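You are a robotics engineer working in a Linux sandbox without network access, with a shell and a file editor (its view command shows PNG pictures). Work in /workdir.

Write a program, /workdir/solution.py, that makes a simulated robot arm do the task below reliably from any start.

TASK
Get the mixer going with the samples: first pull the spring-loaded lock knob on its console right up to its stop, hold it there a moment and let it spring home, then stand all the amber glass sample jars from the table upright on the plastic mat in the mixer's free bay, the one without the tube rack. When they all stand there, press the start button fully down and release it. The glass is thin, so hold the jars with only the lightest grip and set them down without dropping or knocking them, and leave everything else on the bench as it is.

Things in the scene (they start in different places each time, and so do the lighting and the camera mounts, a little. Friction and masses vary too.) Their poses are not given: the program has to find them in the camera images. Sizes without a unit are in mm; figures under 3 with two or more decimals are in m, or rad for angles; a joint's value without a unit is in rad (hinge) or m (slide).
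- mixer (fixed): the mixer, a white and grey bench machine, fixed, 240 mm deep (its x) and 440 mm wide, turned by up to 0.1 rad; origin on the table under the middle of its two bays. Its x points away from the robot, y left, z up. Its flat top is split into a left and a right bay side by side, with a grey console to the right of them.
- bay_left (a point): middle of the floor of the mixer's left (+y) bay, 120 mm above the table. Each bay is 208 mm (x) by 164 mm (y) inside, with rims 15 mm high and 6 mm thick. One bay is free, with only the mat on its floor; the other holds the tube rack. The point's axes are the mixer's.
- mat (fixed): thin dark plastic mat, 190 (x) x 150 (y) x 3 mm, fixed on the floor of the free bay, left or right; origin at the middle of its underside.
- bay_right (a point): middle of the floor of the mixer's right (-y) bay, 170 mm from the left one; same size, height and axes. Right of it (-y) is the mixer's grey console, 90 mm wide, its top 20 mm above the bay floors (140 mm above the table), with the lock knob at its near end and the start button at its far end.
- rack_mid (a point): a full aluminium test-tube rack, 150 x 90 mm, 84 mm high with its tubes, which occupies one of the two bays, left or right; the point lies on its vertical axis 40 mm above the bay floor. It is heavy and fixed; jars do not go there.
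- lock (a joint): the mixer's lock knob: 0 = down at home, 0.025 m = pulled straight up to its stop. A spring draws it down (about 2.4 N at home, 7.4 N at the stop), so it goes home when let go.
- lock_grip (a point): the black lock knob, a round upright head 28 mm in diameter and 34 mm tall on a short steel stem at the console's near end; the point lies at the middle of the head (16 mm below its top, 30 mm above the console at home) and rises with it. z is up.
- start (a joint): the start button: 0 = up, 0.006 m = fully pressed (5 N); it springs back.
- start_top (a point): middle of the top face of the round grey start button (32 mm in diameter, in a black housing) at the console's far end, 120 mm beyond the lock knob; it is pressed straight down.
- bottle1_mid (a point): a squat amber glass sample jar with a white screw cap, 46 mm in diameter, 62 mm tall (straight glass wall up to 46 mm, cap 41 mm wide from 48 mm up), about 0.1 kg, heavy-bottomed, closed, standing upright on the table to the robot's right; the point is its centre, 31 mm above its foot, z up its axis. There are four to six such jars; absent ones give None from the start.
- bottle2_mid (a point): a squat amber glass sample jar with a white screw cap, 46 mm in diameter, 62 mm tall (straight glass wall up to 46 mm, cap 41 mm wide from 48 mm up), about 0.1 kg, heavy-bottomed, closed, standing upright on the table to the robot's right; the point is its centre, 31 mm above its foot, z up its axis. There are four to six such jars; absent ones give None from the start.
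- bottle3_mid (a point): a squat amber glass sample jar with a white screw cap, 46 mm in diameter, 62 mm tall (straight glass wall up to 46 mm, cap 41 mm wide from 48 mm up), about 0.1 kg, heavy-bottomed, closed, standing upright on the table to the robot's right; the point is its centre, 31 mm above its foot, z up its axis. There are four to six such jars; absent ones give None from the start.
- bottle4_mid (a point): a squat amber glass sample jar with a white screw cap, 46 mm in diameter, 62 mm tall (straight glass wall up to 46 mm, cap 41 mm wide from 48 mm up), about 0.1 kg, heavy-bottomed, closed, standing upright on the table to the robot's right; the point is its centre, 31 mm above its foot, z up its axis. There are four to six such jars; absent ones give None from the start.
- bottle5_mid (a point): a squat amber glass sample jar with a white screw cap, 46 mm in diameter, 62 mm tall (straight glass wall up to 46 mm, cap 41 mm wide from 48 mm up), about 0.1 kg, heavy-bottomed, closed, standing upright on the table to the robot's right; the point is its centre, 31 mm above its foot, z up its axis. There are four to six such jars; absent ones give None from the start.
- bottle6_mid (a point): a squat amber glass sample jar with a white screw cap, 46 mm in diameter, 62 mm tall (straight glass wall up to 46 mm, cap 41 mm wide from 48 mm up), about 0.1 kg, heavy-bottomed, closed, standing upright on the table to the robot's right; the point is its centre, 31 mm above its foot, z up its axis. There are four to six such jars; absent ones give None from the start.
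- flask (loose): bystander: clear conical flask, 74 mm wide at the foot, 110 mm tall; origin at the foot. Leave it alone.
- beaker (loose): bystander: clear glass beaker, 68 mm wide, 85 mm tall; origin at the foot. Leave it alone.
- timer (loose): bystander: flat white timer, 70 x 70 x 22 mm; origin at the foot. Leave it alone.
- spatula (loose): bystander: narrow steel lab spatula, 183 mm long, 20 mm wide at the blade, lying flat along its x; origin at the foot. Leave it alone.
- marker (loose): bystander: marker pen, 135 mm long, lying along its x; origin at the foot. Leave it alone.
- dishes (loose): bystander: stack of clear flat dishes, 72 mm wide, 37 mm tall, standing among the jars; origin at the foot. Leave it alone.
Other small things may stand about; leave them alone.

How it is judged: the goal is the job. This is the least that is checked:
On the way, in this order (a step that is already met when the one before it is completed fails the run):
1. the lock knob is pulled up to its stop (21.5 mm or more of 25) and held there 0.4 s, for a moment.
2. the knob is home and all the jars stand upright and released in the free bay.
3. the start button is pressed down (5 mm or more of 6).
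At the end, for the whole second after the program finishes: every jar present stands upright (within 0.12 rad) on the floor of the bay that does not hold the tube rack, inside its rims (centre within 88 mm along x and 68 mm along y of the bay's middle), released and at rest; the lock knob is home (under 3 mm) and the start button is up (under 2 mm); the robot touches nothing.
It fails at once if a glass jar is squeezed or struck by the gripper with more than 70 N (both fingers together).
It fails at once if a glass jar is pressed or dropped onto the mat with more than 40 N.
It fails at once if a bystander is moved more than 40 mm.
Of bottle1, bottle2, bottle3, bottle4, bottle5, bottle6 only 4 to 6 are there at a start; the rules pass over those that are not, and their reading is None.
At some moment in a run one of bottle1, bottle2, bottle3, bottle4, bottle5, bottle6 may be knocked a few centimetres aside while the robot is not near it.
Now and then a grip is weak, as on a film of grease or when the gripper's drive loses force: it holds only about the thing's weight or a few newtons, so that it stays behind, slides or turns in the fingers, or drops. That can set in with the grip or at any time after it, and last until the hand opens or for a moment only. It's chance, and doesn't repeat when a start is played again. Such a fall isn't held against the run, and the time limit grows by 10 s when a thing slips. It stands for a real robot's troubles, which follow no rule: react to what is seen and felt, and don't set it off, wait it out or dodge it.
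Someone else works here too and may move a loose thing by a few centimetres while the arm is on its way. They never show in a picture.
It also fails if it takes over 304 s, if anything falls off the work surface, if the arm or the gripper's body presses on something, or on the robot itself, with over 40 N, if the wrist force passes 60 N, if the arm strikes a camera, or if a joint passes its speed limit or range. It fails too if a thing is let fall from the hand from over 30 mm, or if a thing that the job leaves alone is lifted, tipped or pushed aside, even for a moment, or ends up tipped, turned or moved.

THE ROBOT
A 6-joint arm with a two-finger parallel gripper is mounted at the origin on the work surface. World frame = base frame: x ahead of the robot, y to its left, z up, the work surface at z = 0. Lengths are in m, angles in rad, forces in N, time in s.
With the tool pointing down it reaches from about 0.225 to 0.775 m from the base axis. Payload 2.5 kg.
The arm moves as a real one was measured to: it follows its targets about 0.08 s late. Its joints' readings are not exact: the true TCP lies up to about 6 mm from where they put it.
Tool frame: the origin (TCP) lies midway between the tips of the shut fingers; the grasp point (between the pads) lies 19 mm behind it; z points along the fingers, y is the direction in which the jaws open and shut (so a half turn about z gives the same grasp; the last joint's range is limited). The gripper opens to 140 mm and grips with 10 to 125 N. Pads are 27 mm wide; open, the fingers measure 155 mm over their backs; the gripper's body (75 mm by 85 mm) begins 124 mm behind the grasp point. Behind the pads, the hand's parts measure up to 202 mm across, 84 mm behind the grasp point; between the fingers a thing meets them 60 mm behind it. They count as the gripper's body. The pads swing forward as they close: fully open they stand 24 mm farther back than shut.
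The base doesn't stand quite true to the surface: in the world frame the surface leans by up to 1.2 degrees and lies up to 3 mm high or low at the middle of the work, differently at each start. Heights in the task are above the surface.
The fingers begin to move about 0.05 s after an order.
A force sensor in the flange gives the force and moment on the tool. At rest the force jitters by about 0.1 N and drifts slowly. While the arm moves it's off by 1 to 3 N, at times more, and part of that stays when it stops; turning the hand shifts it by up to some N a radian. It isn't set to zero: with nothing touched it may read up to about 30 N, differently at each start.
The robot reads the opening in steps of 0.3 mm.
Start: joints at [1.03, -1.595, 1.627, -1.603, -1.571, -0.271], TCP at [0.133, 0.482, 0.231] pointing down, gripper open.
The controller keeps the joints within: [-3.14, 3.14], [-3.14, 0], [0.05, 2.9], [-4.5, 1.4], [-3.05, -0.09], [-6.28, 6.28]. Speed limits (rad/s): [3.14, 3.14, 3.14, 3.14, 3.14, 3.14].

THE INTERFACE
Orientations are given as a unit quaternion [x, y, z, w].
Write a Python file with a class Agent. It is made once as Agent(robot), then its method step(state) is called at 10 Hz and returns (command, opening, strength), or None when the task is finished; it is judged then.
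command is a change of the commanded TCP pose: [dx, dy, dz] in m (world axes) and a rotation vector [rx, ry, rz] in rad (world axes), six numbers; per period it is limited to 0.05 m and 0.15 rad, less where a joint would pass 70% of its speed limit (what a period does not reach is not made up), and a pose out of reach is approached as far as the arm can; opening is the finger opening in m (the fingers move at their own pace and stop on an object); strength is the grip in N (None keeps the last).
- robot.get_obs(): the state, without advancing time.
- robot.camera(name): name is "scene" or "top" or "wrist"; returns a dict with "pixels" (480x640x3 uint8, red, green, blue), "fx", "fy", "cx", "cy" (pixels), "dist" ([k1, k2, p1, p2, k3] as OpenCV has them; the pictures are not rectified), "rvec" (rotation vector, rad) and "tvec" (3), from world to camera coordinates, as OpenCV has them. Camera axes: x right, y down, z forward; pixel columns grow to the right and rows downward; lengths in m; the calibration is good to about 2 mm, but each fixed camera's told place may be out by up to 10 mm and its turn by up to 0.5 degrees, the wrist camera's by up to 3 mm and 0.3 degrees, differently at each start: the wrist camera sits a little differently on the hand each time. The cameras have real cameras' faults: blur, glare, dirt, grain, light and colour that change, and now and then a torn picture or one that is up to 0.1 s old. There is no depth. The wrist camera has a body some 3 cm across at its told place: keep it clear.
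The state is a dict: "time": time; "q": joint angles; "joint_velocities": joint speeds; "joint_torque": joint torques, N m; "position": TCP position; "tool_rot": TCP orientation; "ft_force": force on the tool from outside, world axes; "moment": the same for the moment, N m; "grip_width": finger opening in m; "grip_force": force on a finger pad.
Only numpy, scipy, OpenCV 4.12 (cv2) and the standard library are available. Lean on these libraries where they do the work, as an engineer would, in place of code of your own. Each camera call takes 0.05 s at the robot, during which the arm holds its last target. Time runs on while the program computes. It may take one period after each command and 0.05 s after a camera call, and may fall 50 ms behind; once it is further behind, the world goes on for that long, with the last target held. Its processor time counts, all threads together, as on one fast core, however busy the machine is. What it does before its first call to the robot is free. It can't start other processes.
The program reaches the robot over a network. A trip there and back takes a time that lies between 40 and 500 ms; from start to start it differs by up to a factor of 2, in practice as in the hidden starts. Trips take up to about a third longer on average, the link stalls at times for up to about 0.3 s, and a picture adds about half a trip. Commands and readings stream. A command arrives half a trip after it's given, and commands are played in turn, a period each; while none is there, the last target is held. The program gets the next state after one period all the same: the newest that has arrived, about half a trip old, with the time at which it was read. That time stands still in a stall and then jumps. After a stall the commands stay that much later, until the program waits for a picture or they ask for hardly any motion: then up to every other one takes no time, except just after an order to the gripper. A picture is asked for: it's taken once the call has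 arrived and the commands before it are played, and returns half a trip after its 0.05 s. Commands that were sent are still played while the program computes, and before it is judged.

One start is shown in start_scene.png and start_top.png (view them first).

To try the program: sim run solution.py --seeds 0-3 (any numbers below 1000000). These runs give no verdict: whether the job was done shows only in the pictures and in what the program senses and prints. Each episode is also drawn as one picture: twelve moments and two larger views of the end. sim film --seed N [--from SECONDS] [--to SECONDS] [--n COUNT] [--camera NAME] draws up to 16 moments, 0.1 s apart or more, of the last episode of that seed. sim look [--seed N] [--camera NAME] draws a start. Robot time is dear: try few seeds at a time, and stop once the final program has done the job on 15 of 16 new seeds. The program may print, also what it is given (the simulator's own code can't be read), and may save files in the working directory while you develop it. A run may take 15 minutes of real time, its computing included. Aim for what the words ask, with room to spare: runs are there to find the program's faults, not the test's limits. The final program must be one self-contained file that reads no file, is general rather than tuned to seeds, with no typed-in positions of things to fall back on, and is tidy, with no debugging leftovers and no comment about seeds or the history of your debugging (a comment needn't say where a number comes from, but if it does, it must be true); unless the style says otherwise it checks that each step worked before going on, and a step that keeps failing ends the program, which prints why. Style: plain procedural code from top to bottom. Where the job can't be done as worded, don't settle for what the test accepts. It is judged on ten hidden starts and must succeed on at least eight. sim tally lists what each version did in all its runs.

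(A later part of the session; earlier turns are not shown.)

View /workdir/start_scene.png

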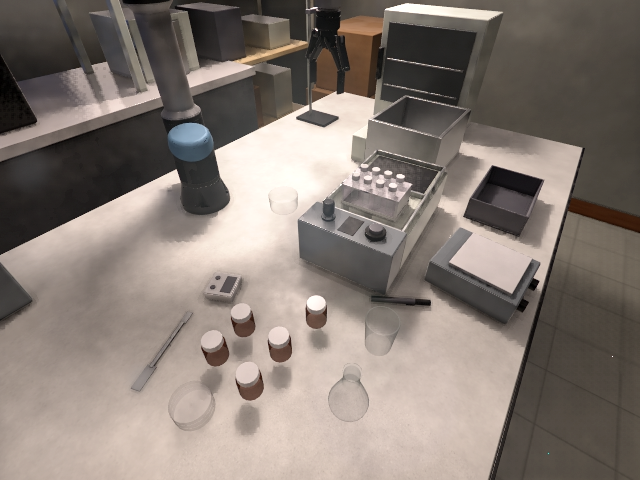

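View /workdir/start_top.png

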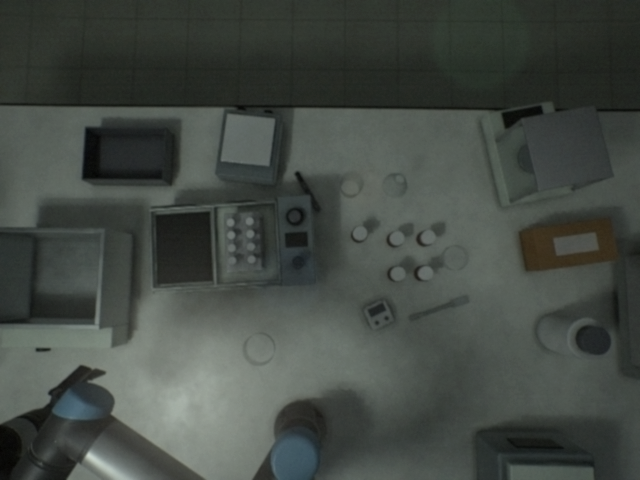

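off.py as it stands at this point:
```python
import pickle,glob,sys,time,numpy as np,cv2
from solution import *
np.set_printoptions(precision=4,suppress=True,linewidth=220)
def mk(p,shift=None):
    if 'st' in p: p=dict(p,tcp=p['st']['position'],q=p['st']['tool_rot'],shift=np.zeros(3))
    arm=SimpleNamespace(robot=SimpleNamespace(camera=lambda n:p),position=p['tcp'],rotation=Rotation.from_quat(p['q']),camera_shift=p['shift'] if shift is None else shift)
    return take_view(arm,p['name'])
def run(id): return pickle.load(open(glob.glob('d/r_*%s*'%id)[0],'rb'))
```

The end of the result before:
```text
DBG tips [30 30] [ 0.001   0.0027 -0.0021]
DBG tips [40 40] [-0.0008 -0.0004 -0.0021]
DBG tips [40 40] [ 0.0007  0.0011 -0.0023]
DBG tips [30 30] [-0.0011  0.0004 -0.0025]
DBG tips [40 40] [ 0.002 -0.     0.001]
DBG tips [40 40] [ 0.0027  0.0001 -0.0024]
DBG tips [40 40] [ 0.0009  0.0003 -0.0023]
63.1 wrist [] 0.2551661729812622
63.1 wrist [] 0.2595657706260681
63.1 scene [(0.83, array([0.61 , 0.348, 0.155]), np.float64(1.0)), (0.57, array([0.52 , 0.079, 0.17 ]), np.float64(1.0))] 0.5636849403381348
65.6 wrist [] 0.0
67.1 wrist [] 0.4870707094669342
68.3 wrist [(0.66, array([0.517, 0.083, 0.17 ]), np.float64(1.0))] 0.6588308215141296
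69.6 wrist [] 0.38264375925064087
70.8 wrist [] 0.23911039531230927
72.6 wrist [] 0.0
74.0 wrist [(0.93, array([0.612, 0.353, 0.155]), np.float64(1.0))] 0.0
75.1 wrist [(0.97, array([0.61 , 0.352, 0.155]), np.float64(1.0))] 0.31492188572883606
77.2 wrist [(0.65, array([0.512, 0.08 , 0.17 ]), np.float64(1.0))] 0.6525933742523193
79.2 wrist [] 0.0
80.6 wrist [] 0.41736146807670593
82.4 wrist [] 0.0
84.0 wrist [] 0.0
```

```bash
cd /workdir; cat > an16.py <<'E'
from off import *
ims=[]
for f in sorted(glob.glob('d/r_*'))[:5]:
    P,L=pickle.load(open(f,'rb'));p=P[0]
    arm=SimpleNamespace(robot=SimpleNamespace(camera=lambda n:p),position=p['tcp'],rotation=Rotation.from_quat(p['q']),camera_shift=np.zeros(3),state=L[0][0]);calibrate_wrist_camera(arm)
    v=mk(p,arm.camera_shift);inner,z,x=.07,-.024,.0135;outer=.0775
    tips = np.vstack([line([x, outer, z], [x, inner, z]), line([x, inner, z], [-x, inner, z]),line([x, -inner, z], [x, -outer, z]), line([-x, -inner, z], [x, -inner, z])])
    im=cv2.cvtColor(cv2.resize(np.clip(v.grey*200,0,255).astype('u1'),None,fx=4,fy=4),8)
    for q in (project(v,moved(tips,v.tool,v.tcp)[:,:3])+.5)*4-.5: cv2.circle(im,tuple(q.round().astype(int).tolist()),2,(0,0,255),-1)
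    ims.append(np.vstack([im[900:1350,560:860],im[900:1350,1950:2250]]))
cv2.imwrite('a.png',np.hstack(ims))
E
python3 an16.py
```

View /workdir/a.png

```text
DBG tips [30 30] [ 0.001   0.0027 -0.0021]
DBG tips [40 40] [-0.0008 -0.0004 -0.0021]
DBG tips [40 40] [ 0.0007  0.0011 -0.0023]
DBG tips [30 30] [-0.0011  0.0004 -0.0025]
DBG tips [40 40] [ 0.002 -0.     0.001]
```

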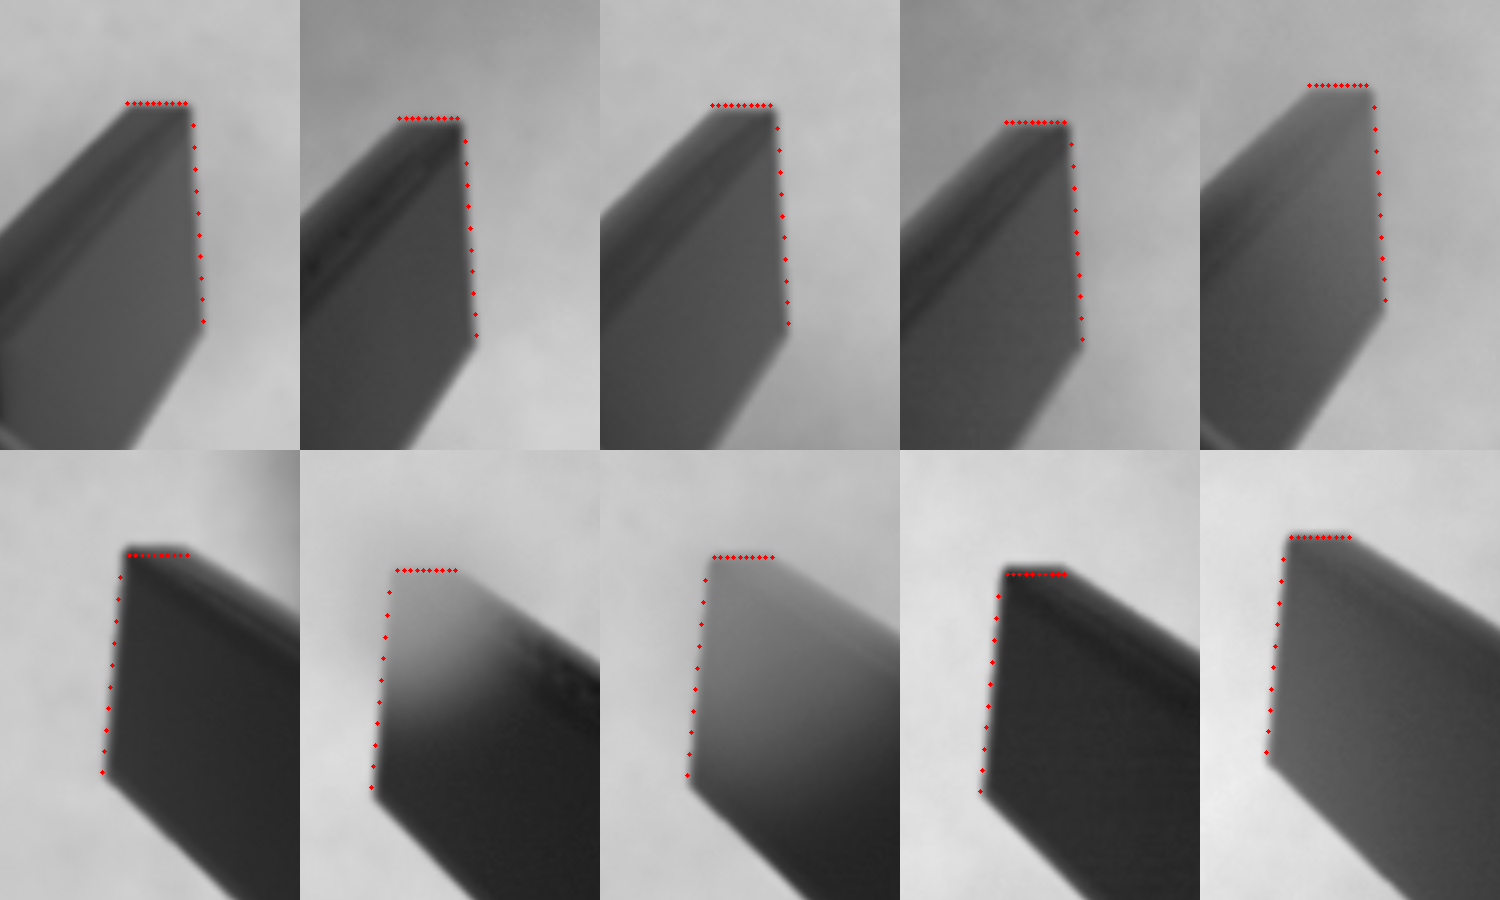

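```bash
cd /workdir; cp solution.py dbg.py; grep -v '"DBG' dbg.py > solution.py; python3 -m py_compile solution.py; awk 'length>120{print FILENAME": "FNR": "length}' solution.py; sed -n '1,62p;235,1000p' solution.py | head -420
```

```bash
cd /workdir; sed -n '590,1100p' solution.py
```

```text
solution.py: 168: 122
solution.py: 310: 122
solution.py: 324: 121
solution.py: 369: 126
solution.py: 717: 131
solution.py: 737: 123
solution.py: 766: 127
"""Pull the mixer's lock knob, stand the sample jars on its mat, press start.

The job is one generator, do_job(), that yields a pose change per control period.
The fixed cameras give rough places; the wrist camera gives the exact ones.
Lengths are in m, angles in rad, forces in N.
"""
from types import SimpleNamespace

import cv2
import numpy as np
from scipy import ndimage, optimize
from scipy.spatial.transform import Rotation

PERIOD = 0.1
UP = np.array([0.0, 0.0, 1.0])
TRIES = 4
ROUNDS = 9                  # of loading jars and taking stock

# The hand.
PAD_HALF_WIDTH = 0.0135
FINGER_THICKNESS = 0.0075
WIDE_OPEN = 0.14
OPEN_TIPS_BACK = 0.024
LIGHTEST_GRIP = 10.0
KNOB_GRIP = 25.0
TRAVEL_Z = 0.23             # the empty fingertips clear everything on the way

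# The mixer, in its own frame.
BAY_Y = 0.085
MAT_SIZE = (0.19, 0.15)
MAT_Z = 0.123
RACK_Z = 0.204
CONSOLE_Y = -0.2204
CONSOLE_Z = 0.14
CONSOLE_EDGE_Y = -0.2655
DISPLAY = np.array([0.0, CONSOLE_Y, 0.142])
DISPLAY_SIZE = (0.04, 0.06)
KNOB_TOP = np.array([-0.06, CONSOLE_Y, 0.186])
BUTTON_TOP = np.array([0.06, CONSOLE_Y, 0.162])
KNOB_TRAVEL = 0.025
BUTTON_TRAVEL = 0.006
# Places on the mat, from its middle; the row farther from the jars' side comes first.
SLOTS = np.array([(x, y) for y in (0.04, -0.04) for x in (0.06, 0.0, -0.06)])

# The jars.
FEWEST_JARS = 4
JAR_RADIUS = 0.023
CAP_RADIUS = 0.0205
JAR_HEIGHT = 0.062
JAR_MID = 0.031
TIPS_STANDING = 0.025       # height of the fingertips when they hold a standing jar
TIPS_LYING = 0.012          # ... and a lying one
TIPS_OVER_RIM = 0.018       # ... and one that lies in a bay, where they must clear the rims
CAP_SAG = 0.035             # how much lower a jar can hang once it has slid to its cap
PICK_OPENING = 0.064
NARROW_OPENING = 0.056
BYSTANDER_RADIUS = 0.036
SURE = 0.62                 # picture match above which a jar is taken to be there
COLOUR_SHARE = {"top": 0.0, "scene": 0.5, "wrist": 0.7}     # of that match; the rest is brightness


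class Failure(Exception):
            _, score, _, place = cv2.minMaxLoc(cv2.matchTemplate(field, template, cv2.TM_CCORR))
            x, y = corner + (place[::-1] + half) * cell
            matches.append((score / len(shapes), make_mixer([x, y, 0, 0, 0, yaw], side)))
    return max(matches, key=lambda match: match[0])


def find_mixer_from_top(arm):
    """The mixer where the top camera, with its own mounting error, sees it, and that view."""
    for _ in range(TRIES):
        view = take_view(arm, "top")
        score, mixer = search_mixer(view, (1, -1))
        if score > 0.5:
            shapes = np.vstack([console_outline(), mat_outline(mixer.side)])
            pose, _ = fit_outline([view], lambda _, p: moved(shapes, Rotation.from_rotvec(p[3:]), p[:3]),
                                  mixer.pose, [0.003, 0.003, 0.001, 0.001, 0.001, 0.01], (2, 1))
            return make_mixer(pose, mixer.side), view
    raise Failure("the top camera does not show the mixer")


def measure_mixer(views, side):
    """The mixer's pose from wrist views, or None if they do not agree on it.

    The hand's true turn differs a little from the one read, so that is fitted too.
    """
    def seen(shapes):
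        def outline_in(view, p):
            back = view.tool * Rotation.from_rotvec(p[6:]) * view.tool.inv()
            return moved(moved(shapes, Rotation.from_rotvec(p[3:6]), p[:3] - view.tcp), back, view.tcp)
        return outline_in

    score, rough = search_mixer(views[0], (side,))
    spread = [0.02, 0.02, 0.01, 0.01, 0.01, 0.03, 0.01, 0.01, 0.01]
    console = console_outline()
    pose, _ = fit_outline(views, seen(console), np.r_[rough.pose, 0, 0, 0], spread, (14, 7, 3), 235)
    pose, on_edge = fit_outline(views, seen(np.vstack([console, mat_outline(side)])), pose, spread, (4, 3, 2), 235)
    if score > 0.4 and on_edge.min() >= 40 and abs(pose[2]) < 0.02:
        return make_mixer(pose, side)
    return None


def looks_unmoved(before, after, top, radius):
    """Whether the round top face seen in one view is at the same pixels in a later one."""
    rim = project(before, disc(top, radius + 0.003, dark=True)[:, :3])
    x, y, width, height = cv2.boundingRect(rim.astype(np.float32))
    margin = 10
    window = after.grey[y - margin:y + height + margin, x - margin:x + width + margin]
    _, score, _, place = cv2.minMaxLoc(cv2.matchTemplate(window, before.grey[y:y + height, x:x + width],
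                                                         cv2.TM_CCOEFF_NORMED))
    return score > 0.7 and np.abs(np.subtract(place, margin)).max() <= 1


# ---------------------------------------------------------------- finding jars and bystanders

def make_jar(score, middle, axis):
    """axis points from the foot to the cap: up if the jar stands, level if it lies, or else down."""
    lying = abs(axis[2]) < 0.5
    return SimpleNamespace(score=score, middle=middle, axis=axis, standing=axis[2] > 0.5, lying=lying,
                           base=middle - (JAR_RADIUS if lying else JAR_MID) * UP,
                           tips=(TIPS_OVER_RIM if on_mixer(middle) else TIPS_LYING) if lying else TIPS_STANDING)


def level(angle):
    return np.array([np.cos(angle), np.sin(angle), 0.0])


def on_mixer(point):
    """Whether a jar's middle or base is up on the mixer rather than on the table."""
    return point[2] > 0.09


def draw_jar(view, middle, axis):
    """Soft masks of a jar's glass and cap in a view, and the pixel of their corner."""
    across = Rotation.align_vectors([axis], [UP])[0].apply(disc(np.zeros(3), 1.0, dark=True)[:, :3])

    def hull(*rims):
        return project(view, np.vstack([middle + (height - JAR_MID) * axis + radius * across for height, radius in rims]))

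    glass = hull((0.001, JAR_RADIUS), (0.046, JAR_RADIUS), (0.048, CAP_RADIUS))
    cap = hull((0.048, CAP_RADIUS), (JAR_HEIGHT, CAP_RADIUS))
    both = np.vstack([glass, cap])
    margin = 2 + 0.08 * np.ptp(both, axis=0).min()
    corner = np.floor(both.min(axis=0) - margin).astype(int)
    size = np.ceil(both.max(axis=0) + margin).astype(int) - corner
    parts = [(glass, (1, 0)), (cap, (0, 1))]
    if (view.eye - middle) @ axis < 0.048 - JAR_MID:
        parts.reverse()
    canvas = np.zeros((3 * size[1], 3 * size[0], 2), np.float32)
    if axis[2] < -0.5:
        # Upside down, the cap shows through the jar's foot.
        area, opening = cv2.intersectConvexConvex(*(hull((height, 0.019)).astype(np.float32) for height in (0.0, 0.048)))
        if area > 1:
            parts.append((opening[:, 0], (0, 1)))
    for pixels, colour in parts:
        cv2.fillConvexPoly(canvas, cv2.convexHull(np.round(3 * (pixels - corner) + 1).astype(np.int32)), colour)
    masks = cv2.GaussianBlur(cv2.resize(canvas, tuple(size), interpolation=cv2.INTER_AREA), (0, 0), 1)
    return *cv2.split(masks), corner


def match_jar(view, middle, axis, reach):
    """Slide a jar's picture over the view by up to reach, keeping its height; the best match."""
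    pixel = project(view, middle)
    depth = (middle - view.eye) @ view.R[2]
    if depth < 0.1 or not (0 < pixel[0] < 640 and 0 < pixel[1] < 480):
        return make_jar(0.0, middle, axis)
    glass, cap, corner = draw_jar(view, middle, axis)
    span = int(reach * view.K[0, 0] / depth) + 1
    low = np.maximum(corner - span, 0)
    high = np.minimum(corner + glass.shape[::-1] + span, (640, 480))
    if np.any(high - low < glass.shape[::-1]):
        return make_jar(0.0, middle, axis)
    window = np.s_[low[1]:high[1], low[0]:high[0]]
    colour = cv2.matchTemplate(view.amber[window], glass, cv2.TM_CCOEFF_NORMED)
    # On the dark mixer the cap stands out; on the white table the glass does.
    shade = cv2.matchTemplate(view.grey[window], cap if on_mixer(middle) else 0.15 * cap - glass, cv2.TM_CCOEFF_NORMED)
    share = view.colour_share * (0.4 if on_mixer(middle) and axis[2] > 0.5 else 1.0)
    _, score, _, place = cv2.minMaxLoc(share * colour + (1 - share) * shade)
    if abs(axis[2]) < 0.5:
        # A lying jar is a plain blob that many things resemble, so it must be plainly amber too.
        amber = view.amber[window][place[1]:, place[0]:][:glass.shape[0], :glass.shape[1]]
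        score *= np.clip((np.average(amber, weights=glass) - np.average(amber, weights=1 - glass)) / 0.065, 0, 1)
    return make_jar(score, at_height(view, pixel + low + place - corner, middle[2]), axis)


def refine_jar(view, jar):
    """Match again around a rough match, as the picture changes with the place and the axis."""
    for turn in (0.2, 0.1, 0.05):
        turns = [-turn, 0.0, turn] if jar.lying else [0.0]
        jar = best_of(match_jar(view, jar.middle, Rotation.from_euler("z", t).apply(jar.axis), 0.006) for t in turns)
    return jar


def identify_jar(view, base, reach):
    """The best match of a jar in any pose near a point on a surface; in doubt, it stands."""
    standing, upturned = (refine_jar(view, match_jar(view, base + JAR_MID * UP, axis, reach)) for axis in (UP, -UP))
    lying = refine_jar(view, best_of(match_jar(view, base + JAR_RADIUS * UP, level(k * np.pi / 6), reach) for k in range(12)))
    fallen = best_of((lying, upturned))
    return fallen if fallen.score > max(standing.score + 0.08, SURE) else standing


def end_for_end(view, jar):
    """A lying jar with its glass where it was seen but its cap at the other end."""
    return refine_jar(view, make_jar(jar.score, jar.middle - 0.014 * jar.axis, -jar.axis))


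def cap_evidence(view, jar):
    """How much edge there is where the jar's cap should be. White on white, it shows little else."""
    glass, cap, (x, y) = draw_jar(view, jar.middle, jar.axis)
    edges = np.hypot(*slopes(np.log(view.grey + 0.05)))
    rows, columns = np.nonzero((cap > 0.05) & (cv2.dilate(glass, np.ones((9, 9))) < 0.1))
    return ndimage.map_coordinates(edges, [rows + y, columns + x], order=0).sum() / (len(rows) + 1)


def best_of(jars):
    return max(jars, key=lambda jar: jar.score)


def apart(a, b):
    """Level distance between two points."""
    return np.linalg.norm(a[:2] - b[:2])


def distinct(jars, gap=0.04):
    """The jars with no better match within gap, best first."""
    kept = []
    for jar in sorted(jars, key=lambda jar: -jar.score):
        if all(apart(jar.middle, other.middle) > gap for other in kept):
            kept.append(jar)
    return kept


def search_standing(view, bases):
    """Jars standing within 30 mm of any of the bases."""
    rough = [match_jar(view, base + JAR_MID * UP, UP, 0.03) for base in bases]
    found = [refine_jar(view, jar) for jar in distinct(rough, 0.015) if jar.score > 0.7 * SURE]
    return [jar for jar in distinct(found) if jar.score > SURE
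            and (jar.score > 0.85 or identify_jar(view, jar.base, 0.02).standing)]


def in_reach(point):
    return 0.25 < np.hypot(point[0], point[1]) < 0.75 and point[0] > 0.1


def surface_at(bench, point):
    """The point of the table or the mixer's top that lies straight below or above a point."""
    mixer = bench.mixer
    x, y, _ = to_mixer(mixer, point)
    if abs(x) > 0.12 or not CONSOLE_EDGE_Y < y < 0.175:
        return np.r_[point[:2], bench.table @ [1, *point[:2]]]
    if abs(y - mixer.side * BAY_Y) < BAY_Y:
        return to_world(mixer, [x, y, MAT_Z])
    # The gaps around the rack are narrower than a jar, which stays at about the console's height there.
    on_rack = abs(x) < 0.075 and abs(y + mixer.side * BAY_Y) < 0.045
    return to_world(mixer, [x, y, RACK_Z if on_rack else CONSOLE_Z])


def table_bases(bench):
    """A 50 mm grid over the table in reach to the right of the mixer."""
    grid = [np.array([x, y, 0.0]) for x in np.arange(0.15, 0.76, 0.05) for y in np.arange(-0.65, 0.2, 0.05)]
    return [surface_at(bench, point) for point in grid if in_reach(point) and to_mixer(bench.mixer, point)[1] < -0.29]


def search_amber(view, bench):
    """Jars in any pose at the amber patches of a view, on the table or on the mixer."""
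    patches = cv2.GaussianBlur(view.amber, (0, 0), 5) - cv2.GaussianBlur(view.amber, (0, 0), 20)
    rows, columns = np.nonzero((patches == cv2.dilate(patches, np.ones((21, 21)))) & (patches > 0.015))
    known = [jar.middle for jar in bench.loose + bench.seated]
    bases = []
    for k in np.argsort(-patches[rows, columns]):
        for z in (0.0, MAT_Z, CONSOLE_Z, RACK_Z):
            point = at_height(view, (columns[k], rows[k]), z + JAR_RADIUS)
            base = surface_at(bench, point)
            if abs(base[2] - z) < 0.015 and in_reach(base) and all(apart(base, other) > 0.032 for other in known):
                bases.append(base)
    found = [identify_jar(view, base, 0.025) for base in bases[:6]]
    return [jar for jar in found if jar.score > 0.55 and all(apart(jar.middle, other) > 0.04 for other in known)]


def fit_table(bench, views, jars):
    """The table's plane (z at the base, slope in x, slope in y) from the jars seen from several sides."""
    points, errors = [bench.mixer.origin], [0.005]
    for jar in jars:
        sights = [(view.eye, refine_jar(view, jar)) for view in views]
        rays = [(eye, seen.middle - eye) for eye, seen in sights if seen.score > SURE]
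        if len(rays) > 1:
            across = [np.eye(3) - np.outer(d, d) / (d @ d) for _, d in rays]
            middle = np.linalg.solve(sum(across), sum(a @ eye for a, (eye, _) in zip(across, rays)))
            points.append(middle - JAR_MID * UP)
            errors.append(0.002)
    points, errors = np.array(points), np.array(errors)
    return optimize.least_squares(lambda p: np.r_[np.arcsinh((p[0] + points[:, :2] @ p[1:] - points[:, 2]) / errors),
                                                  p[1:] / 0.012], np.zeros(3), x_scale=0.01).x


def find_bystanders(views, jars, table_z):
    """Middles (x, y) of the things some 70 mm wide: the dishes, flask, beaker and timer.

    Clear glass shows little but its rim, so this looks for rings of edges of either sign.
    """
    cell, corner, shape = 0.0015, np.array([0.2, -0.65]), (400, 440)
    offsets = np.arange(-30, 31) * cell
    offsets = offsets[:, None] + 1j * offsets
    band = np.exp(-((np.abs(offsets) - BYSTANDER_RADIUS) / 0.002) ** 2 / 2)
    band /= band.sum()
    ring = band * np.exp(2j * np.angle(offsets))
    beside_hand = np.zeros((480, 640), np.float32)
    beside_hand[3:240, 8:-8] = beside_hand[240:390, 205:490] = 1
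    total, weight = 0.0, 0.3
    for view in views:
        def plan(image):
            return plan_view(view, image, table_z + 0.033, corner, shape, cell)

        visible, field = plan(beside_hand), 0.0
        for image, noise in ((np.log(view.grey + 0.05), 0.003), (view.amber / (view.grey + 0.05), 0.0012)):
            along_x, along_y = slopes(plan(image))
            slope = along_x + 1j * along_y
            field = field + visible * slope ** 2 / (np.abs(slope) ** 2 + noise ** 2) / 2
        score = cv2.filter2D(field.real, -1, ring.real) + cv2.filter2D(field.imag, -1, ring.imag)
        total = total + ndimage.maximum_filter(score, 3)
        weight = weight + cv2.filter2D(visible, -1, band)
    score = total / weight
    places = corner + cell * np.indices(shape).transpose(1, 2, 0)
    for jar in jars:
        score[np.linalg.norm(places - jar.middle[:2], axis=2) < 0.054] = 0
    peaks = (score == ndimage.maximum_filter(score, 61))
    return list(places[peaks & (score > 0.26)])


def search_bay(view, mixer):
    """The jars that stand in the free bay."""
    bases = [to_world(mixer, mixer.mat + [x, y, 0]) for x in (-0.06, -0.02, 0.02, 0.06) for y in (-0.04, 0, 0.04)]
    return [jar for jar in search_standing(view, bases) if np.all(np.abs(on_mat(mixer, jar.base)) < (0.088, 0.068))]


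def on_mat(mixer, point):
    """A point's place (x, y) from the middle of the mat."""
    return (to_mixer(mixer, point) - mixer.mat)[:2]


# ---------------------------------------------------------------- moving

def hand_rotation(yaw, tilt):
    """Fingers down, the camera on the side that yaw points to, the hand leaning that way by tilt."""
    return Rotation.from_euler("xyz", [np.pi, tilt, yaw])


def advance(arm, shift=0.0, yaw=0.0, tilt=0.0):
    """Move the arm's target and return the command that does so."""
    before = arm.position, arm.rotation
    arm.position, arm.yaw, arm.tilt = arm.position + shift, arm.yaw + yaw, arm.tilt + tilt
    arm.rotation = hand_rotation(arm.yaw, arm.tilt)
    return np.r_[arm.position - before[0], (arm.rotation * before[1].inv()).as_rotvec()]


def wait(periods):
    for _ in range(periods):
        yield np.zeros(6)


def settle(arm):
    """Wait until the readings show the arm standing still at its target. Returns whether they do."""
    for _ in range(14):
        yield from wait(1)
        if (np.linalg.norm(arm.state["position"] - arm.position) < 0.001
                and (Rotation.from_quat(arm.state["tool_rot"]) * arm.rotation.inv()).magnitude() < 0.01
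                and np.abs(arm.state["joint_velocities"]).max() < 0.006):
            return True
    return False


def adopt_readings(arm):
    """Take the pose that is read as the target, with the yaw counted on from the last one."""
    arm.position, arm.rotation = np.array(arm.state["position"]), Rotation.from_quat(arm.state["tool_rot"])
    _, arm.tilt, yaw = arm.rotation.as_euler("xyz")
    arm.yaw += (yaw - arm.yaw + np.pi) % (2 * np.pi) - np.pi


def glide(arm, goal, yaw=None, tilt=None, speed=0.3, go_on=lambda: True):
    """Move in a straight line with smooth ends. Returns False if go_on() stopped it."""
    shift = np.asarray(goal) - arm.position
    turn = 0.0 if yaw is None else yaw - arm.yaw
    lean = 0.0 if tilt is None else tilt - arm.tilt
    distance = np.linalg.norm(shift)
    duration = max(np.pi / 2 * max(distance / speed, abs(turn) / 1.3, abs(lean) / 0.7),
                   2.0 * np.sqrt(distance), 0.7 * np.sqrt(abs(turn)), PERIOD)
    for share in np.diff(-np.cos(np.linspace(0, np.pi, int(np.ceil(duration / PERIOD)) + 1)) / 2):
        if not go_on():
            return False
        yield advance(arm, shift * share, turn * share, lean * share)
    return True


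def go(arm, goal, yaw=None, speed=0.3):
    """Glide to a pose with the fingers down and stand still there, making up what the controller cut short."""
    yaw = arm.yaw if yaw is None else yaw
    for _ in range(TRIES):
        yield from glide(arm, goal, yaw, 0.0, speed)
        if (yield from settle(arm)):
            return
        adopt_readings(arm)
    raise Failure("the arm does not reach its target")


def rise_to(arm, z):
    if arm.position[2] < z:
        yield from glide(arm, [*arm.position[:2], z])


def look_from(arm, place, yaw):
    """Go to a high place with the hand wide open and return the wrist view."""
    yield from rise_to(arm, TRAVEL_Z)
    arm.opening = WIDE_OPEN
    yield from go(arm, place, yaw, speed=0.4)
    return take_view(arm, "wrist")


def read_force(arm):
    """The upward force reading at rest, to compare later ones with."""
    yield from settle(arm)
```

```text
def read_force(arm):
    """The upward force reading at rest, to compare later ones with."""
    yield from settle(arm)
    first = arm.state["ft_force"][2]
    yield from wait(1)
    return (first + arm.state["ft_force"][2]) / 2


def feel(arm, end_z, speed, zero, force, go_on=lambda: True):
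    """Creep up or down to end_z. Returns True if something resists with that force on the way.

    The target never runs far ahead of the readings, so a slow link cannot drive the hand on.
    """
    sign = np.sign(end_z - arm.position[2])

    def resisted():
        return sign * (zero - arm.state["ft_force"][2]) > force

    while sign * (end_z - arm.position[2]) > 1e-6:
        if resisted():
            yield from wait(2)
            if resisted():
                return True
        if not go_on():
            return False
        lead = sign * (arm.position[2] - arm.state["position"][2])
        step = min(speed * PERIOD, abs(end_z - arm.position[2])) if lead < 0.35 * speed + 0.001 else 0.0
        yield advance(arm, sign * step * UP)
    yield from settle(arm)
    return resisted()


def set_fingers(arm, opening, speed=0.25):
    """Lead the fingers to an opening and wait until they have reached it or hold something."""
    while abs(opening - arm.opening) > 1e-6:
        arm.opening += np.clip(opening - arm.opening, -speed * PERIOD, speed * PERIOD)
        yield from wait(1)
    for _ in range(12):
        gap = arm.state["grip_width"] - opening
        if abs(gap) < 0.001 or (gap > 0 and arm.state["grip_force"] > 0.7 * arm.strength):
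            return
        yield from wait(1)


# ---------------------------------------------------------------- the mixer's controls

def find_mixer(arm, rough):
    """Look at the mixer from three places and return its exact pose."""
    yield from rise_to(arm, 0.3)
    for attempt in range(TRIES):
        views = []
        for x, y, z in ((-0.06, rough.side * 0.04 - 0.06, 0.42), (-0.04, -0.12, 0.33), (-0.05, CONSOLE_Y, 0.28)):
            views.append((yield from look_from(arm, to_world(rough, [x - 0.01 * attempt, y, z]), rough.yaw)))
        mixer = measure_mixer(views, rough.side)
        if mixer:
            return mixer
    raise Failure("the wrist camera's views of the mixer do not agree")


def hold_at_stop(arm, zero):
    """Keep the knob pulled against its stop for a second; False if the pull is lost."""
    for _ in range(10):
        pull = zero - arm.state["ft_force"][2]
        if pull < 9.0:
            return False
        yield advance(arm, (0.0001 if pull < 12.0 else 0.0) * UP)
    return True


def pull_knob(arm, mixer):
    """Pull the lock knob to its stop, hold it there and let it spring home."""
    top = to_world(mixer, KNOB_TOP)
    above, grip = top + 0.04 * UP, top - 0.024 * UP
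    arm.opening, arm.strength = PICK_OPENING, KNOB_GRIP
    yield from go(arm, above, mixer.yaw)
    for _ in range(TRIES):
        at_home = take_view(arm, "wrist")
        yield from glide(arm, grip, speed=0.1)
        zero = yield from read_force(arm)
        yield from set_fingers(arm, 0.038)
        yield from set_fingers(arm, 0.018, speed=0.04)
        held = False
        if abs(arm.state["grip_width"] - 0.028) < 0.004:
            yield from glide(arm, grip + (KNOB_TRAVEL - 0.002) * UP, speed=0.04)
            stopped = yield from feel(arm, grip[2] + KNOB_TRAVEL + 0.008, 0.003, zero, 12.0)
            if stopped and arm.state["position"][2] - grip[2] > KNOB_TRAVEL - 0.002:
                held = yield from hold_at_stop(arm, zero)
        yield from set_fingers(arm, PICK_OPENING)
        yield from go(arm, above)
        if held and any(looks_unmoved(at_home, take_view(arm, "wrist"), top, 0.014) for _ in range(3)):
            return
        print("The lock knob slipped or was not seen to go home.")
    raise Failure("the lock knob could not be held at its stop and let go home")


def press_start(arm, mixer):
    """Press the start button to its stop with the shut fingertips and let it come up."""
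    top = to_world(mixer, BUTTON_TOP)
    lookout = to_world(mixer, BUTTON_TOP + [-0.04, 0, 0.08])
    lowest = top[2] - BUTTON_TRAVEL - 0.008
    arm.opening = 0.001
    yield from go(arm, lookout, mixer.yaw)
    for _ in range(TRIES):
        released = take_view(arm, "wrist")
        yield from glide(arm, top + 0.05 * UP)
        yield from glide(arm, top + 0.013 * UP, speed=0.1)
        zero = yield from read_force(arm)
        yield from feel(arm, lowest, 0.004, zero, 9.0, go_on=lambda: arm.state["grip_force"] < 0.3)
        touched_at = arm.state["position"][2]
        stopped = yield from feel(arm, lowest, 0.003, zero, 9.0)
        yield from wait(3)
        travel = touched_at - arm.state["position"][2]
        yield from glide(arm, top + 0.05 * UP, speed=0.1)
        yield from go(arm, lookout)
        if (stopped and travel > BUTTON_TRAVEL - 0.001
                and any(looks_unmoved(released, take_view(arm, "wrist"), top, 0.016) for _ in range(3))):
            return
        print("The start button did not go fully down or was not seen to come up.")
    raise Failure("the start button could not be pressed fully and released")


# ---------------------------------------------------------------- taking stock

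def find_jar_field(arm, bench):
    """The middle of the group of jars, roughly, from the scene camera."""
    found = []
    for _ in range(2 * TRIES):
        found = distinct(found + [jar for jar in search_standing(take_view(arm, "scene"), table_bases(bench)) if jar.score > 0.72])
        if len(found) >= 4:
            break
    if not found:
        raise Failure("the scene camera shows no jars")
    places = np.array([jar.middle[:2] for jar in found])
    return (places.min(axis=0) + places.max(axis=0)) / 2


def survey_table(arm, bench):
    """Look at the jars' part of the table from four sides. Returns the views and the jars standing there."""
    views = []
    for offset in ((-0.02, 0.12), (-0.02, -0.12), (0.09, -0.08), (0.09, 0.08)):
        views.append((yield from look_from(arm, [*(bench.field + offset), 0.33], 0.0)))
    bases = table_bases(bench)
    per_view = [search_standing(view, bases) for view in views]
    sights = sum(per_view, [])
    jars = [jar for jar in distinct(sights)
            if jar.score > 0.82 or sum(apart(jar.middle, other.middle) < 0.015 for other in sights) > 1]
    # A jar that is moved meanwhile shows up in two places, so one view gives the count and later sightings win.
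    seen_in = [[any(apart(seen.middle, jar.middle) < 0.015 for seen in found) for found in per_view[::-1]] for jar in jars]
    count = max(map(sum, zip(*seen_in)), default=0)
    bench.count = max(bench.count, count)
    return views, [jars[k] for k in sorted(range(len(jars)), key=seen_in.__getitem__, reverse=True)[:count]]


def take_stock(arm, bench):
    """Sort the standing jars into those seated on a slot and the loose ones. Returns the views."""
    mixer = bench.mixer
    views, bench.loose = yield from survey_table(arm, bench)
    for offset in ([-0.03, -0.03, 0.27], [0.0, 0.02, 0.27]):
        views.append((yield from look_from(arm, to_world(mixer, mixer.mat + offset), mixer.yaw)))
    bench.seated = distinct(jar for view in views[-2:] for jar in search_bay(view, mixer))
    for jar in list(bench.seated):
        off_slot = np.linalg.norm(SLOTS - on_mat(mixer, jar.base), axis=1).min() > 0.012
        if off_slot and best_grasp(bench, jar)[0] > 0.002:
            bench.seated = without(bench.seated, jar)
            bench.loose.append(jar)
    return views


def without(jars, jar):
    return [other for other in jars if other is not jar]


def find_stray(arm, bench, views):
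    """A jar that has fallen over or landed where none is expected, confirmed from close above."""
    mixer = bench.mixer
    views = views + [take_view(arm, "scene")]
    lookouts = [(0.0, -0.2), (-0.16, -0.2), (-0.16, 0.1), (0.0, 0.1), (0.06, 0.06), (0.12, -0.25), (-0.2, -0.45), (-0.1, -0.7)]
    while True:
        for rough in distinct(jar for view in views for jar in search_amber(view, bench))[:3]:
            place = [*(rough.base - 0.03 * level(0.0))[:2], max(TRAVEL_Z, rough.base[2] + 0.14)]
            view = yield from look_from(arm, place, 0.0)
            jar = identify_jar(view, surface_at(bench, rough.base), 0.04)
            if jar.score > SURE and all(apart(jar.middle, other.middle) > 0.04 for other in bench.loose + bench.seated):
                ends = [jar, end_for_end(view, jar)] if jar.lying else [jar]
                return max(ends, key=lambda end: cap_evidence(view, end))
        if not lookouts:
            raise Failure("a jar is missing and cannot be found")
        views = [(yield from look_from(arm, to_world(mixer, [*lookouts.pop(0), 0.34]), mixer.yaw))]


# ---------------------------------------------------------------- handling a jar

def finger_room(place, yaw, opening, discs):
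    """Gap between the fingers, open around a place, and the nearest of the discs (x, y, radius)."""
    discs = np.asarray(discs)
    offsets = np.abs((discs[:, :2] - place[:2]) @ Rotation.from_euler("z", yaw).as_matrix()[:2, :2])
    outside = np.maximum(offsets - [PAD_HALF_WIDTH, opening / 2 + FINGER_THICKNESS], 0)
    return np.min(np.linalg.norm(outside, axis=1) - discs[:, 2])


def best_grasp(bench, jar):
    """(room, yaw) of the grasp that keeps the open fingers farthest from the jar's neighbours."""
    mixer = bench.mixer
    others = [other for other in bench.loose + bench.seated + bench.fallen + bench.nearby
              if apart(other.middle, jar.middle) > 0.035]
    discs = [(*other.middle[:2], 0.038 if other.lying else JAR_RADIUS) for other in others]
    discs += [(*place, BYSTANDER_RADIUS + 0.004) for place in bench.bystanders if apart(place, jar.base) > 0.045]
    discs += [(*to_world(mixer, part)[:2], radius) for part, radius in ((KNOB_TOP, 0.017), (BUTTON_TOP, 0.024))]
    if jar.base[2] < RACK_Z - 0.02:
        discs += [(*to_world(mixer, [x, -mixer.side * BAY_Y, 0])[:2], 0.05) for x in (-0.04, 0.0, 0.04)]
    walls = [(*to_world(mixer, point)[:2], 0.0) for point in dark_rectangle([0, -0.045, 0], (0.24, 0.44), 20)[:, :3]]
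    usual = mixer.yaw if on_mixer(jar.base) else -np.pi / 2
    if jar.lying:
        yaws = [usual + (np.arctan2(-jar.axis[1], -jar.axis[0]) - usual + np.pi) % (2 * np.pi) - np.pi]
    else:
        yaws = usual + np.linspace(-np.pi / 2, np.pi / 2, 25)
    options = []
    for yaw in yaws:
        room = finger_room(jar.middle, yaw, PICK_OPENING, discs)
        if not on_mixer(jar.base):
            room = min(room, finger_room(jar.middle, yaw, 0.14, walls))
        options.append((min(room, 0.03) - 0.002 * abs(yaw - usual), room, yaw))
    return max(options)[1:]


def look_around(view, bench, jar):
    """Note the jars standing around one, as any may have been moved. Returns that one as now seen."""
    steps = (-0.05, 0.0, 0.05)
    bench.nearby = search_standing(view, [surface_at(bench, jar.base + [x, y, 0]) for x in steps for y in steps])
    unclaimed = [seen for seen in bench.nearby
                 if all(apart(seen.base, other.base) > 0.015 for other in bench.loose + bench.seated)]
    if jar.standing and unclaimed:
        return min(unclaimed, key=lambda seen: apart(seen.base, jar.base))
    return jar


def aim(arm, bench, jar):
    """Hover over a jar until it is seen right under the fingers. Returns it as seen, or None."""
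    for _ in range(2):
        _, yaw = best_grasp(bench, jar)
        lookout = jar.base + 0.16 * UP
        if apart(arm.position, jar.base) > 0.04:
            yield from rise_to(arm, TRAVEL_Z)
            yield from glide(arm, [*lookout[:2], max(lookout[2], TRAVEL_Z)], yaw, speed=0.4)
        yield from rise_to(arm, lookout[2] - 0.03)
        arm.opening = WIDE_OPEN
        yield from go(arm, lookout, yaw)
        jar = look_around(take_view(arm, "wrist"), bench, jar)
        arm.opening = PICK_OPENING
        yield from glide(arm, jar.base + 0.13 * UP, best_grasp(bench, jar)[1])
        # If dirt on the lens hides the jar, the next look is from a little aside.
        asides = [[0, 0, 0], [-0.025, 0, 0], [-0.015, 0.025, 0], [-0.015, -0.025, 0]]
        for _ in range(TRIES):
            yield from go(arm, jar.base + 0.08 * UP + arm.rotation.apply(asides[0]))
            view = take_view(arm, "wrist")
            seen = identify_jar(view, jar.base, 0.03)
            if seen.lying and seen.axis @ jar.axis < -0.5:
                seen = end_for_end(view, seen)
            if seen.score < 0.52:
                asides.pop(0)
                continue
            shift, jar = apart(seen.base, jar.base), seen
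            if shift > 0.015:
                break
            if jar.lying and jar.axis @ level(arm.yaw) > -0.99:
                yield from glide(arm, arm.position, best_grasp(bench, jar)[1])
            elif shift < 0.005:
                return jar
    return None


def holding(arm, width=2 * CAP_RADIUS):
    """Whether the fingers are held apart by something at least about that wide."""
    return arm.state["grip_width"] > width - 0.003


def gripping_firmly(arm):
    return holding(arm, 2 * JAR_RADIUS) and arm.state["grip_force"] > 0.7 * LIGHTEST_GRIP


def close_on_jar(arm, z, speed):
    """Feel down to z and close lightly. Returns whether the grip is sound; if not, the hand opens."""
    zero = yield from read_force(arm)
    start_z, opening = arm.position[2], arm.opening
    if not (yield from feel(arm, z, speed, zero, 6.0)):
        arm.strength = LIGHTEST_GRIP
        yield from set_fingers(arm, 0.034, speed=0.05)
        arm.weakest_grip = arm.state["grip_force"]
        if (yield from glide(arm, arm.position + 0.015 * UP, go_on=lambda: gripping_firmly(arm))):
            return True
        if holding(arm):
            yield from feel(arm, z, 0.01, zero, 4.0, go_on=lambda: holding(arm))
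        yield from set_fingers(arm, opening, speed=0.06)
    yield from rise_to(arm, start_z)
    return False


def pick(arm, bench, jar):
    """Lift a jar with the lightest grip. Returns it as it was last seen, or None if it is not as expected."""
    for _ in range(TRIES):
        seen = yield from aim(arm, bench, jar)
        if not seen or seen.standing != jar.standing:
            return None
        jar = seen
        room, _ = best_grasp(bench, jar)
        bench.nearby = []
        arm.opening, speed = (PICK_OPENING, 0.035) if room > 0.006 and not jar.lying else (NARROW_OPENING, 0.012)
        yield from glide(arm, jar.base + 0.075 * UP)
        if (yield from close_on_jar(arm, jar.base[2] + jar.tips, speed)):
            return jar
        print("The grip on a jar was blocked or weak; gripping again.")
    raise Failure("a jar could not be gripped")


def carry(arm, place, yaw, z):
    """Take the held jar up to z and across to a place. Returns False if it is lost."""
    for width, sag in ((2 * JAR_RADIUS, 0.0), (2 * CAP_RADIUS, CAP_SAG)):
        def kept():
            return holding(arm, width)

        if ((yield from glide(arm, [*arm.position[:2], z + sag], speed=0.25, go_on=kept))
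                and (yield from glide(arm, [*place[:2], z + sag], yaw, go_on=kept))):
            return True
    return False


def set_down(arm, z):
    """Lower the held jar until it rests, with the fingertips at about z, and let go.

    Returns False if it is lost, or is stopped well above z and so is still in the hand.
    """
    def kept():
        return holding(arm)

    def sag():
        return 0.0 if holding(arm, 2 * JAR_RADIUS) else CAP_SAG

    yield from glide(arm, [*arm.position[:2], min(arm.position[2], z + sag() + 0.09)], speed=0.2, go_on=kept)
    zero = yield from read_force(arm)
    slide = 0.022 if arm.weakest_grip < 0.7 * LIGHTEST_GRIP else 0.0
    touched = yield from feel(arm, min(arm.position[2], z + max(sag(), slide) + 0.013), 0.03, zero, 6.0, go_on=kept)
    if not touched and kept():
        zero = yield from read_force(arm)
        touched = yield from feel(arm, z - 0.009, 0.005, zero, 2.5, go_on=kept)
    if not kept() or arm.state["position"][2] > z + sag() + 0.028:
        return False
    yield from set_fingers(arm, NARROW_OPENING, speed=0.06)
    return True


def deliver(arm, bench, jar, base, yaw):
    """Set the held jar down on a base, or back where it was if base is None or is blocked.

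    Returns whether it got to the base.
    """
    goals = ([] if base is None else [(base, yaw)]) + [(jar.base, arm.yaw)]
    for goal, goal_yaw in goals:
        if not (yield from carry(arm, goal, goal_yaw, carry_height(bench) + jar.tips)):
            break
        if (yield from set_down(arm, goal[2] + jar.tips)):
            yield from rise_to(arm, TRAVEL_Z)
            return goal is base
    if holding(arm):
        raise Failure("there is nowhere to set the jar down")
    print("A jar slipped out of the fingers.")
    yield from rise_to(arm, TRAVEL_Z)
    return False


def carry_height(bench):
    """Height for a carried jar's base: over the knob and the seated jars, and the rack if it is on the way."""
    return bench.mixer.origin[2] + (RACK_Z if bench.mixer.side > 0 else KNOB_TOP[2]) + 0.025


def free_slot(bench, taken):
    """The first slot with room for a jar and the fingers among the taken places: (base, yaw)."""
    mixer = bench.mixer
    for slot in SLOTS:
        for nudge in (0.0, 0.005, -0.005):
            base = to_world(mixer, mixer.mat + [slot[0] + nudge, slot[1], 0])
            if not taken:
                return base, mixer.yaw
            discs = [(*place[:2], JAR_RADIUS) for place in taken]
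            if (min(apart(base, place) for place in taken) > 2 * JAR_RADIUS + 0.007
                    and finger_room(base, mixer.yaw, NARROW_OPENING, discs) > 0.004):
                return base, mixer.yaw
    return None, None


def check_seated(arm, bench):
    """See from the top whether seated jars were knocked aside. Returns jars seen at new places."""
    view = take_view(arm, "top")
    view.grey -= bench.empty_top.grey       # leaves the caps, without the rims and the mat's glare
    seen = [make_jar(jar.score, to_world(bench.mixer, to_mixer(bench.from_top, jar.middle)), UP)
            for jar in search_bay(view, bench.from_top) if jar.score > 0.72]
    stayed = [jar for jar in bench.seated if any(apart(jar.base, other.base) < 0.009 for other in seen)]
    shifted = [jar for jar in seen if all(apart(jar.base, other.base) >= 0.009 for other in stayed)]
    if len(stayed) + len(shifted) == len(bench.seated):
        bench.seated = stayed + shifted
    return shifted


def load_next_jar(arm, bench):
    """Move one loose jar to a slot on the mat. Returns False if that did not go to plan."""
    mixer = bench.mixer

    def priority(jar):
        return on_mixer(jar.base), min(best_grasp(bench, jar)[0], 0.015) + 0.01 * jar.base[1]

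    chosen = max(bench.loose, key=priority)
    bench.loose = without(bench.loose, chosen)
    jar = yield from pick(arm, bench, chosen)
    if not jar:
        return False
    bench.count = max(bench.count, len(bench.seated) + len(bench.fallen) + 1)
    yield from carry(arm, arm.position, arm.yaw, carry_height(bench) + jar.tips)
    shifted = check_seated(arm, bench) if holding(arm) and not on_mixer(jar.base) else []
    base, yaw = free_slot(bench, [other.base for other in bench.seated + bench.loose + shifted])
    if not (yield from deliver(arm, bench, jar, base, yaw)):
        return False
    bench.seated.append(make_jar(1.0, base + JAR_MID * UP, UP))
    return True


def clearest_home(bench):
    """Of the places where the jars first stood, the one farthest from everything else."""
    things = bench.bystanders + [jar.base for jar in bench.loose + bench.fallen]
    return max(bench.homes, key=lambda home: min([apart(home, thing) for thing in things], default=0.0))


def clear_way(arm, bench, jar):
    """Take seated jars back to the table until the fingers fit around a fallen one beside them."""
    while on_mixer(jar.base) and bench.seated and best_grasp(bench, jar)[0] < -0.002:
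        blocker = min(bench.seated, key=lambda other: finger_room(jar.middle, best_grasp(bench, jar)[1], PICK_OPENING,
                                                                  [(*other.base[:2], JAR_RADIUS)]))
        bench.seated = without(bench.seated, blocker)
        home = clearest_home(bench)
        bench.fallen.append(jar)
        blocker = yield from pick(arm, bench, blocker)
        bench.fallen.pop()
        if not (blocker and (yield from deliver(arm, bench, blocker, home, -np.pi / 2))):
            return False
        bench.loose.append(make_jar(1.0, home + JAR_MID * UP, UP))
    return True


def quarter_turn(arm, jar):
    """Turn an upturned jar onto its side, or a lying one onto its foot. Returns it as it should now be.

    The hand grips it leaning 45 degrees one way, swings over and sets it down leaning the other way.
    """
    yaw = arm.yaw if jar.lying else -np.pi / 2
    turn = Rotation.from_rotvec(np.pi / 2 * level(yaw + np.pi / 2))
    # The fingertips pass the jar's middle by so little that their lower corner stays off the table.
    past_middle = (0.012 * level(yaw) - 0.004 * UP) if jar.lying else (0.004 * level(yaw) - 0.006 * UP)
    tips = jar.middle + past_middle
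    middle = jar.base + (JAR_MID if jar.lying else JAR_RADIUS) * UP
    yield from glide(arm, tips + 0.07 * UP, yaw, tilt=-np.pi / 4)
    if (yield from close_on_jar(arm, tips[2], 0.02)):
        yield from glide(arm, middle + turn.apply(past_middle) + 0.035 * UP)
        yield from glide(arm, arm.position, tilt=np.pi / 4)
        if not (yield from set_down(arm, middle[2] + turn.apply(past_middle)[2])) and holding(arm):
            raise Failure("there is nowhere to set the jar down")
        jar = make_jar(1.0, middle, turn.apply(jar.axis))
    yield from rise_to(arm, tips[2] + 0.09)
    yield from glide(arm, arm.position, tilt=0.0)
    return jar


def rescue(arm, bench, jar):
    """Make a stray jar a loose one. A fallen one is stood up at a clear place once the others are loaded."""
    if jar.standing:
        bench.loose.append(jar)
        return
    if not (yield from clear_way(arm, bench, jar)):
        return
    home = clearest_home(bench)
    in_place = apart(jar.base, home) < 0.02 and not (jar.lying and jar.axis[1] < 0.9)
    if on_mixer(jar.base) or not (bench.loose or in_place):
        jar = yield from pick(arm, bench, jar)
        if not (jar and (yield from deliver(arm, bench, jar, home, -np.pi / 2))):
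            return
        jar = make_jar(1.0, home + jar.middle - jar.base, level(np.pi / 2) if jar.lying else jar.axis)
    if bench.loose:
        bench.fallen.append(jar)
        return
    for _ in range(TRIES + 1):
        jar = yield from aim(arm, bench, jar)
        if not jar:
            return
        if jar.standing:
            bench.loose.append(jar)
            return
        jar = yield from quarter_turn(arm, jar)


def load_jars(arm, bench):
    """Stand all the jars on the mat, until a fresh look shows them all there and none left over."""
    bench.field = find_jar_field(arm, bench)
    views, jars = yield from survey_table(arm, bench)
    bench.table = fit_table(bench, views, jars)
    bench.bystanders = find_bystanders(views, jars, bench.table @ [1, *bench.field])
    bench.homes = [surface_at(bench, jar.base) for jar in jars]
    bench.loose = [make_jar(1.0, home + JAR_MID * UP, UP) for home in bench.homes]
    for _ in range(ROUNDS):
        while bench.loose and (yield from load_next_jar(arm, bench)):
            if bench.fallen and not bench.loose:
                yield from rescue(arm, bench, bench.fallen.pop())
        views = yield from take_stock(arm, bench)
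        bench.fallen = []
        if len(bench.seated) + len(bench.loose) < bench.count:
```

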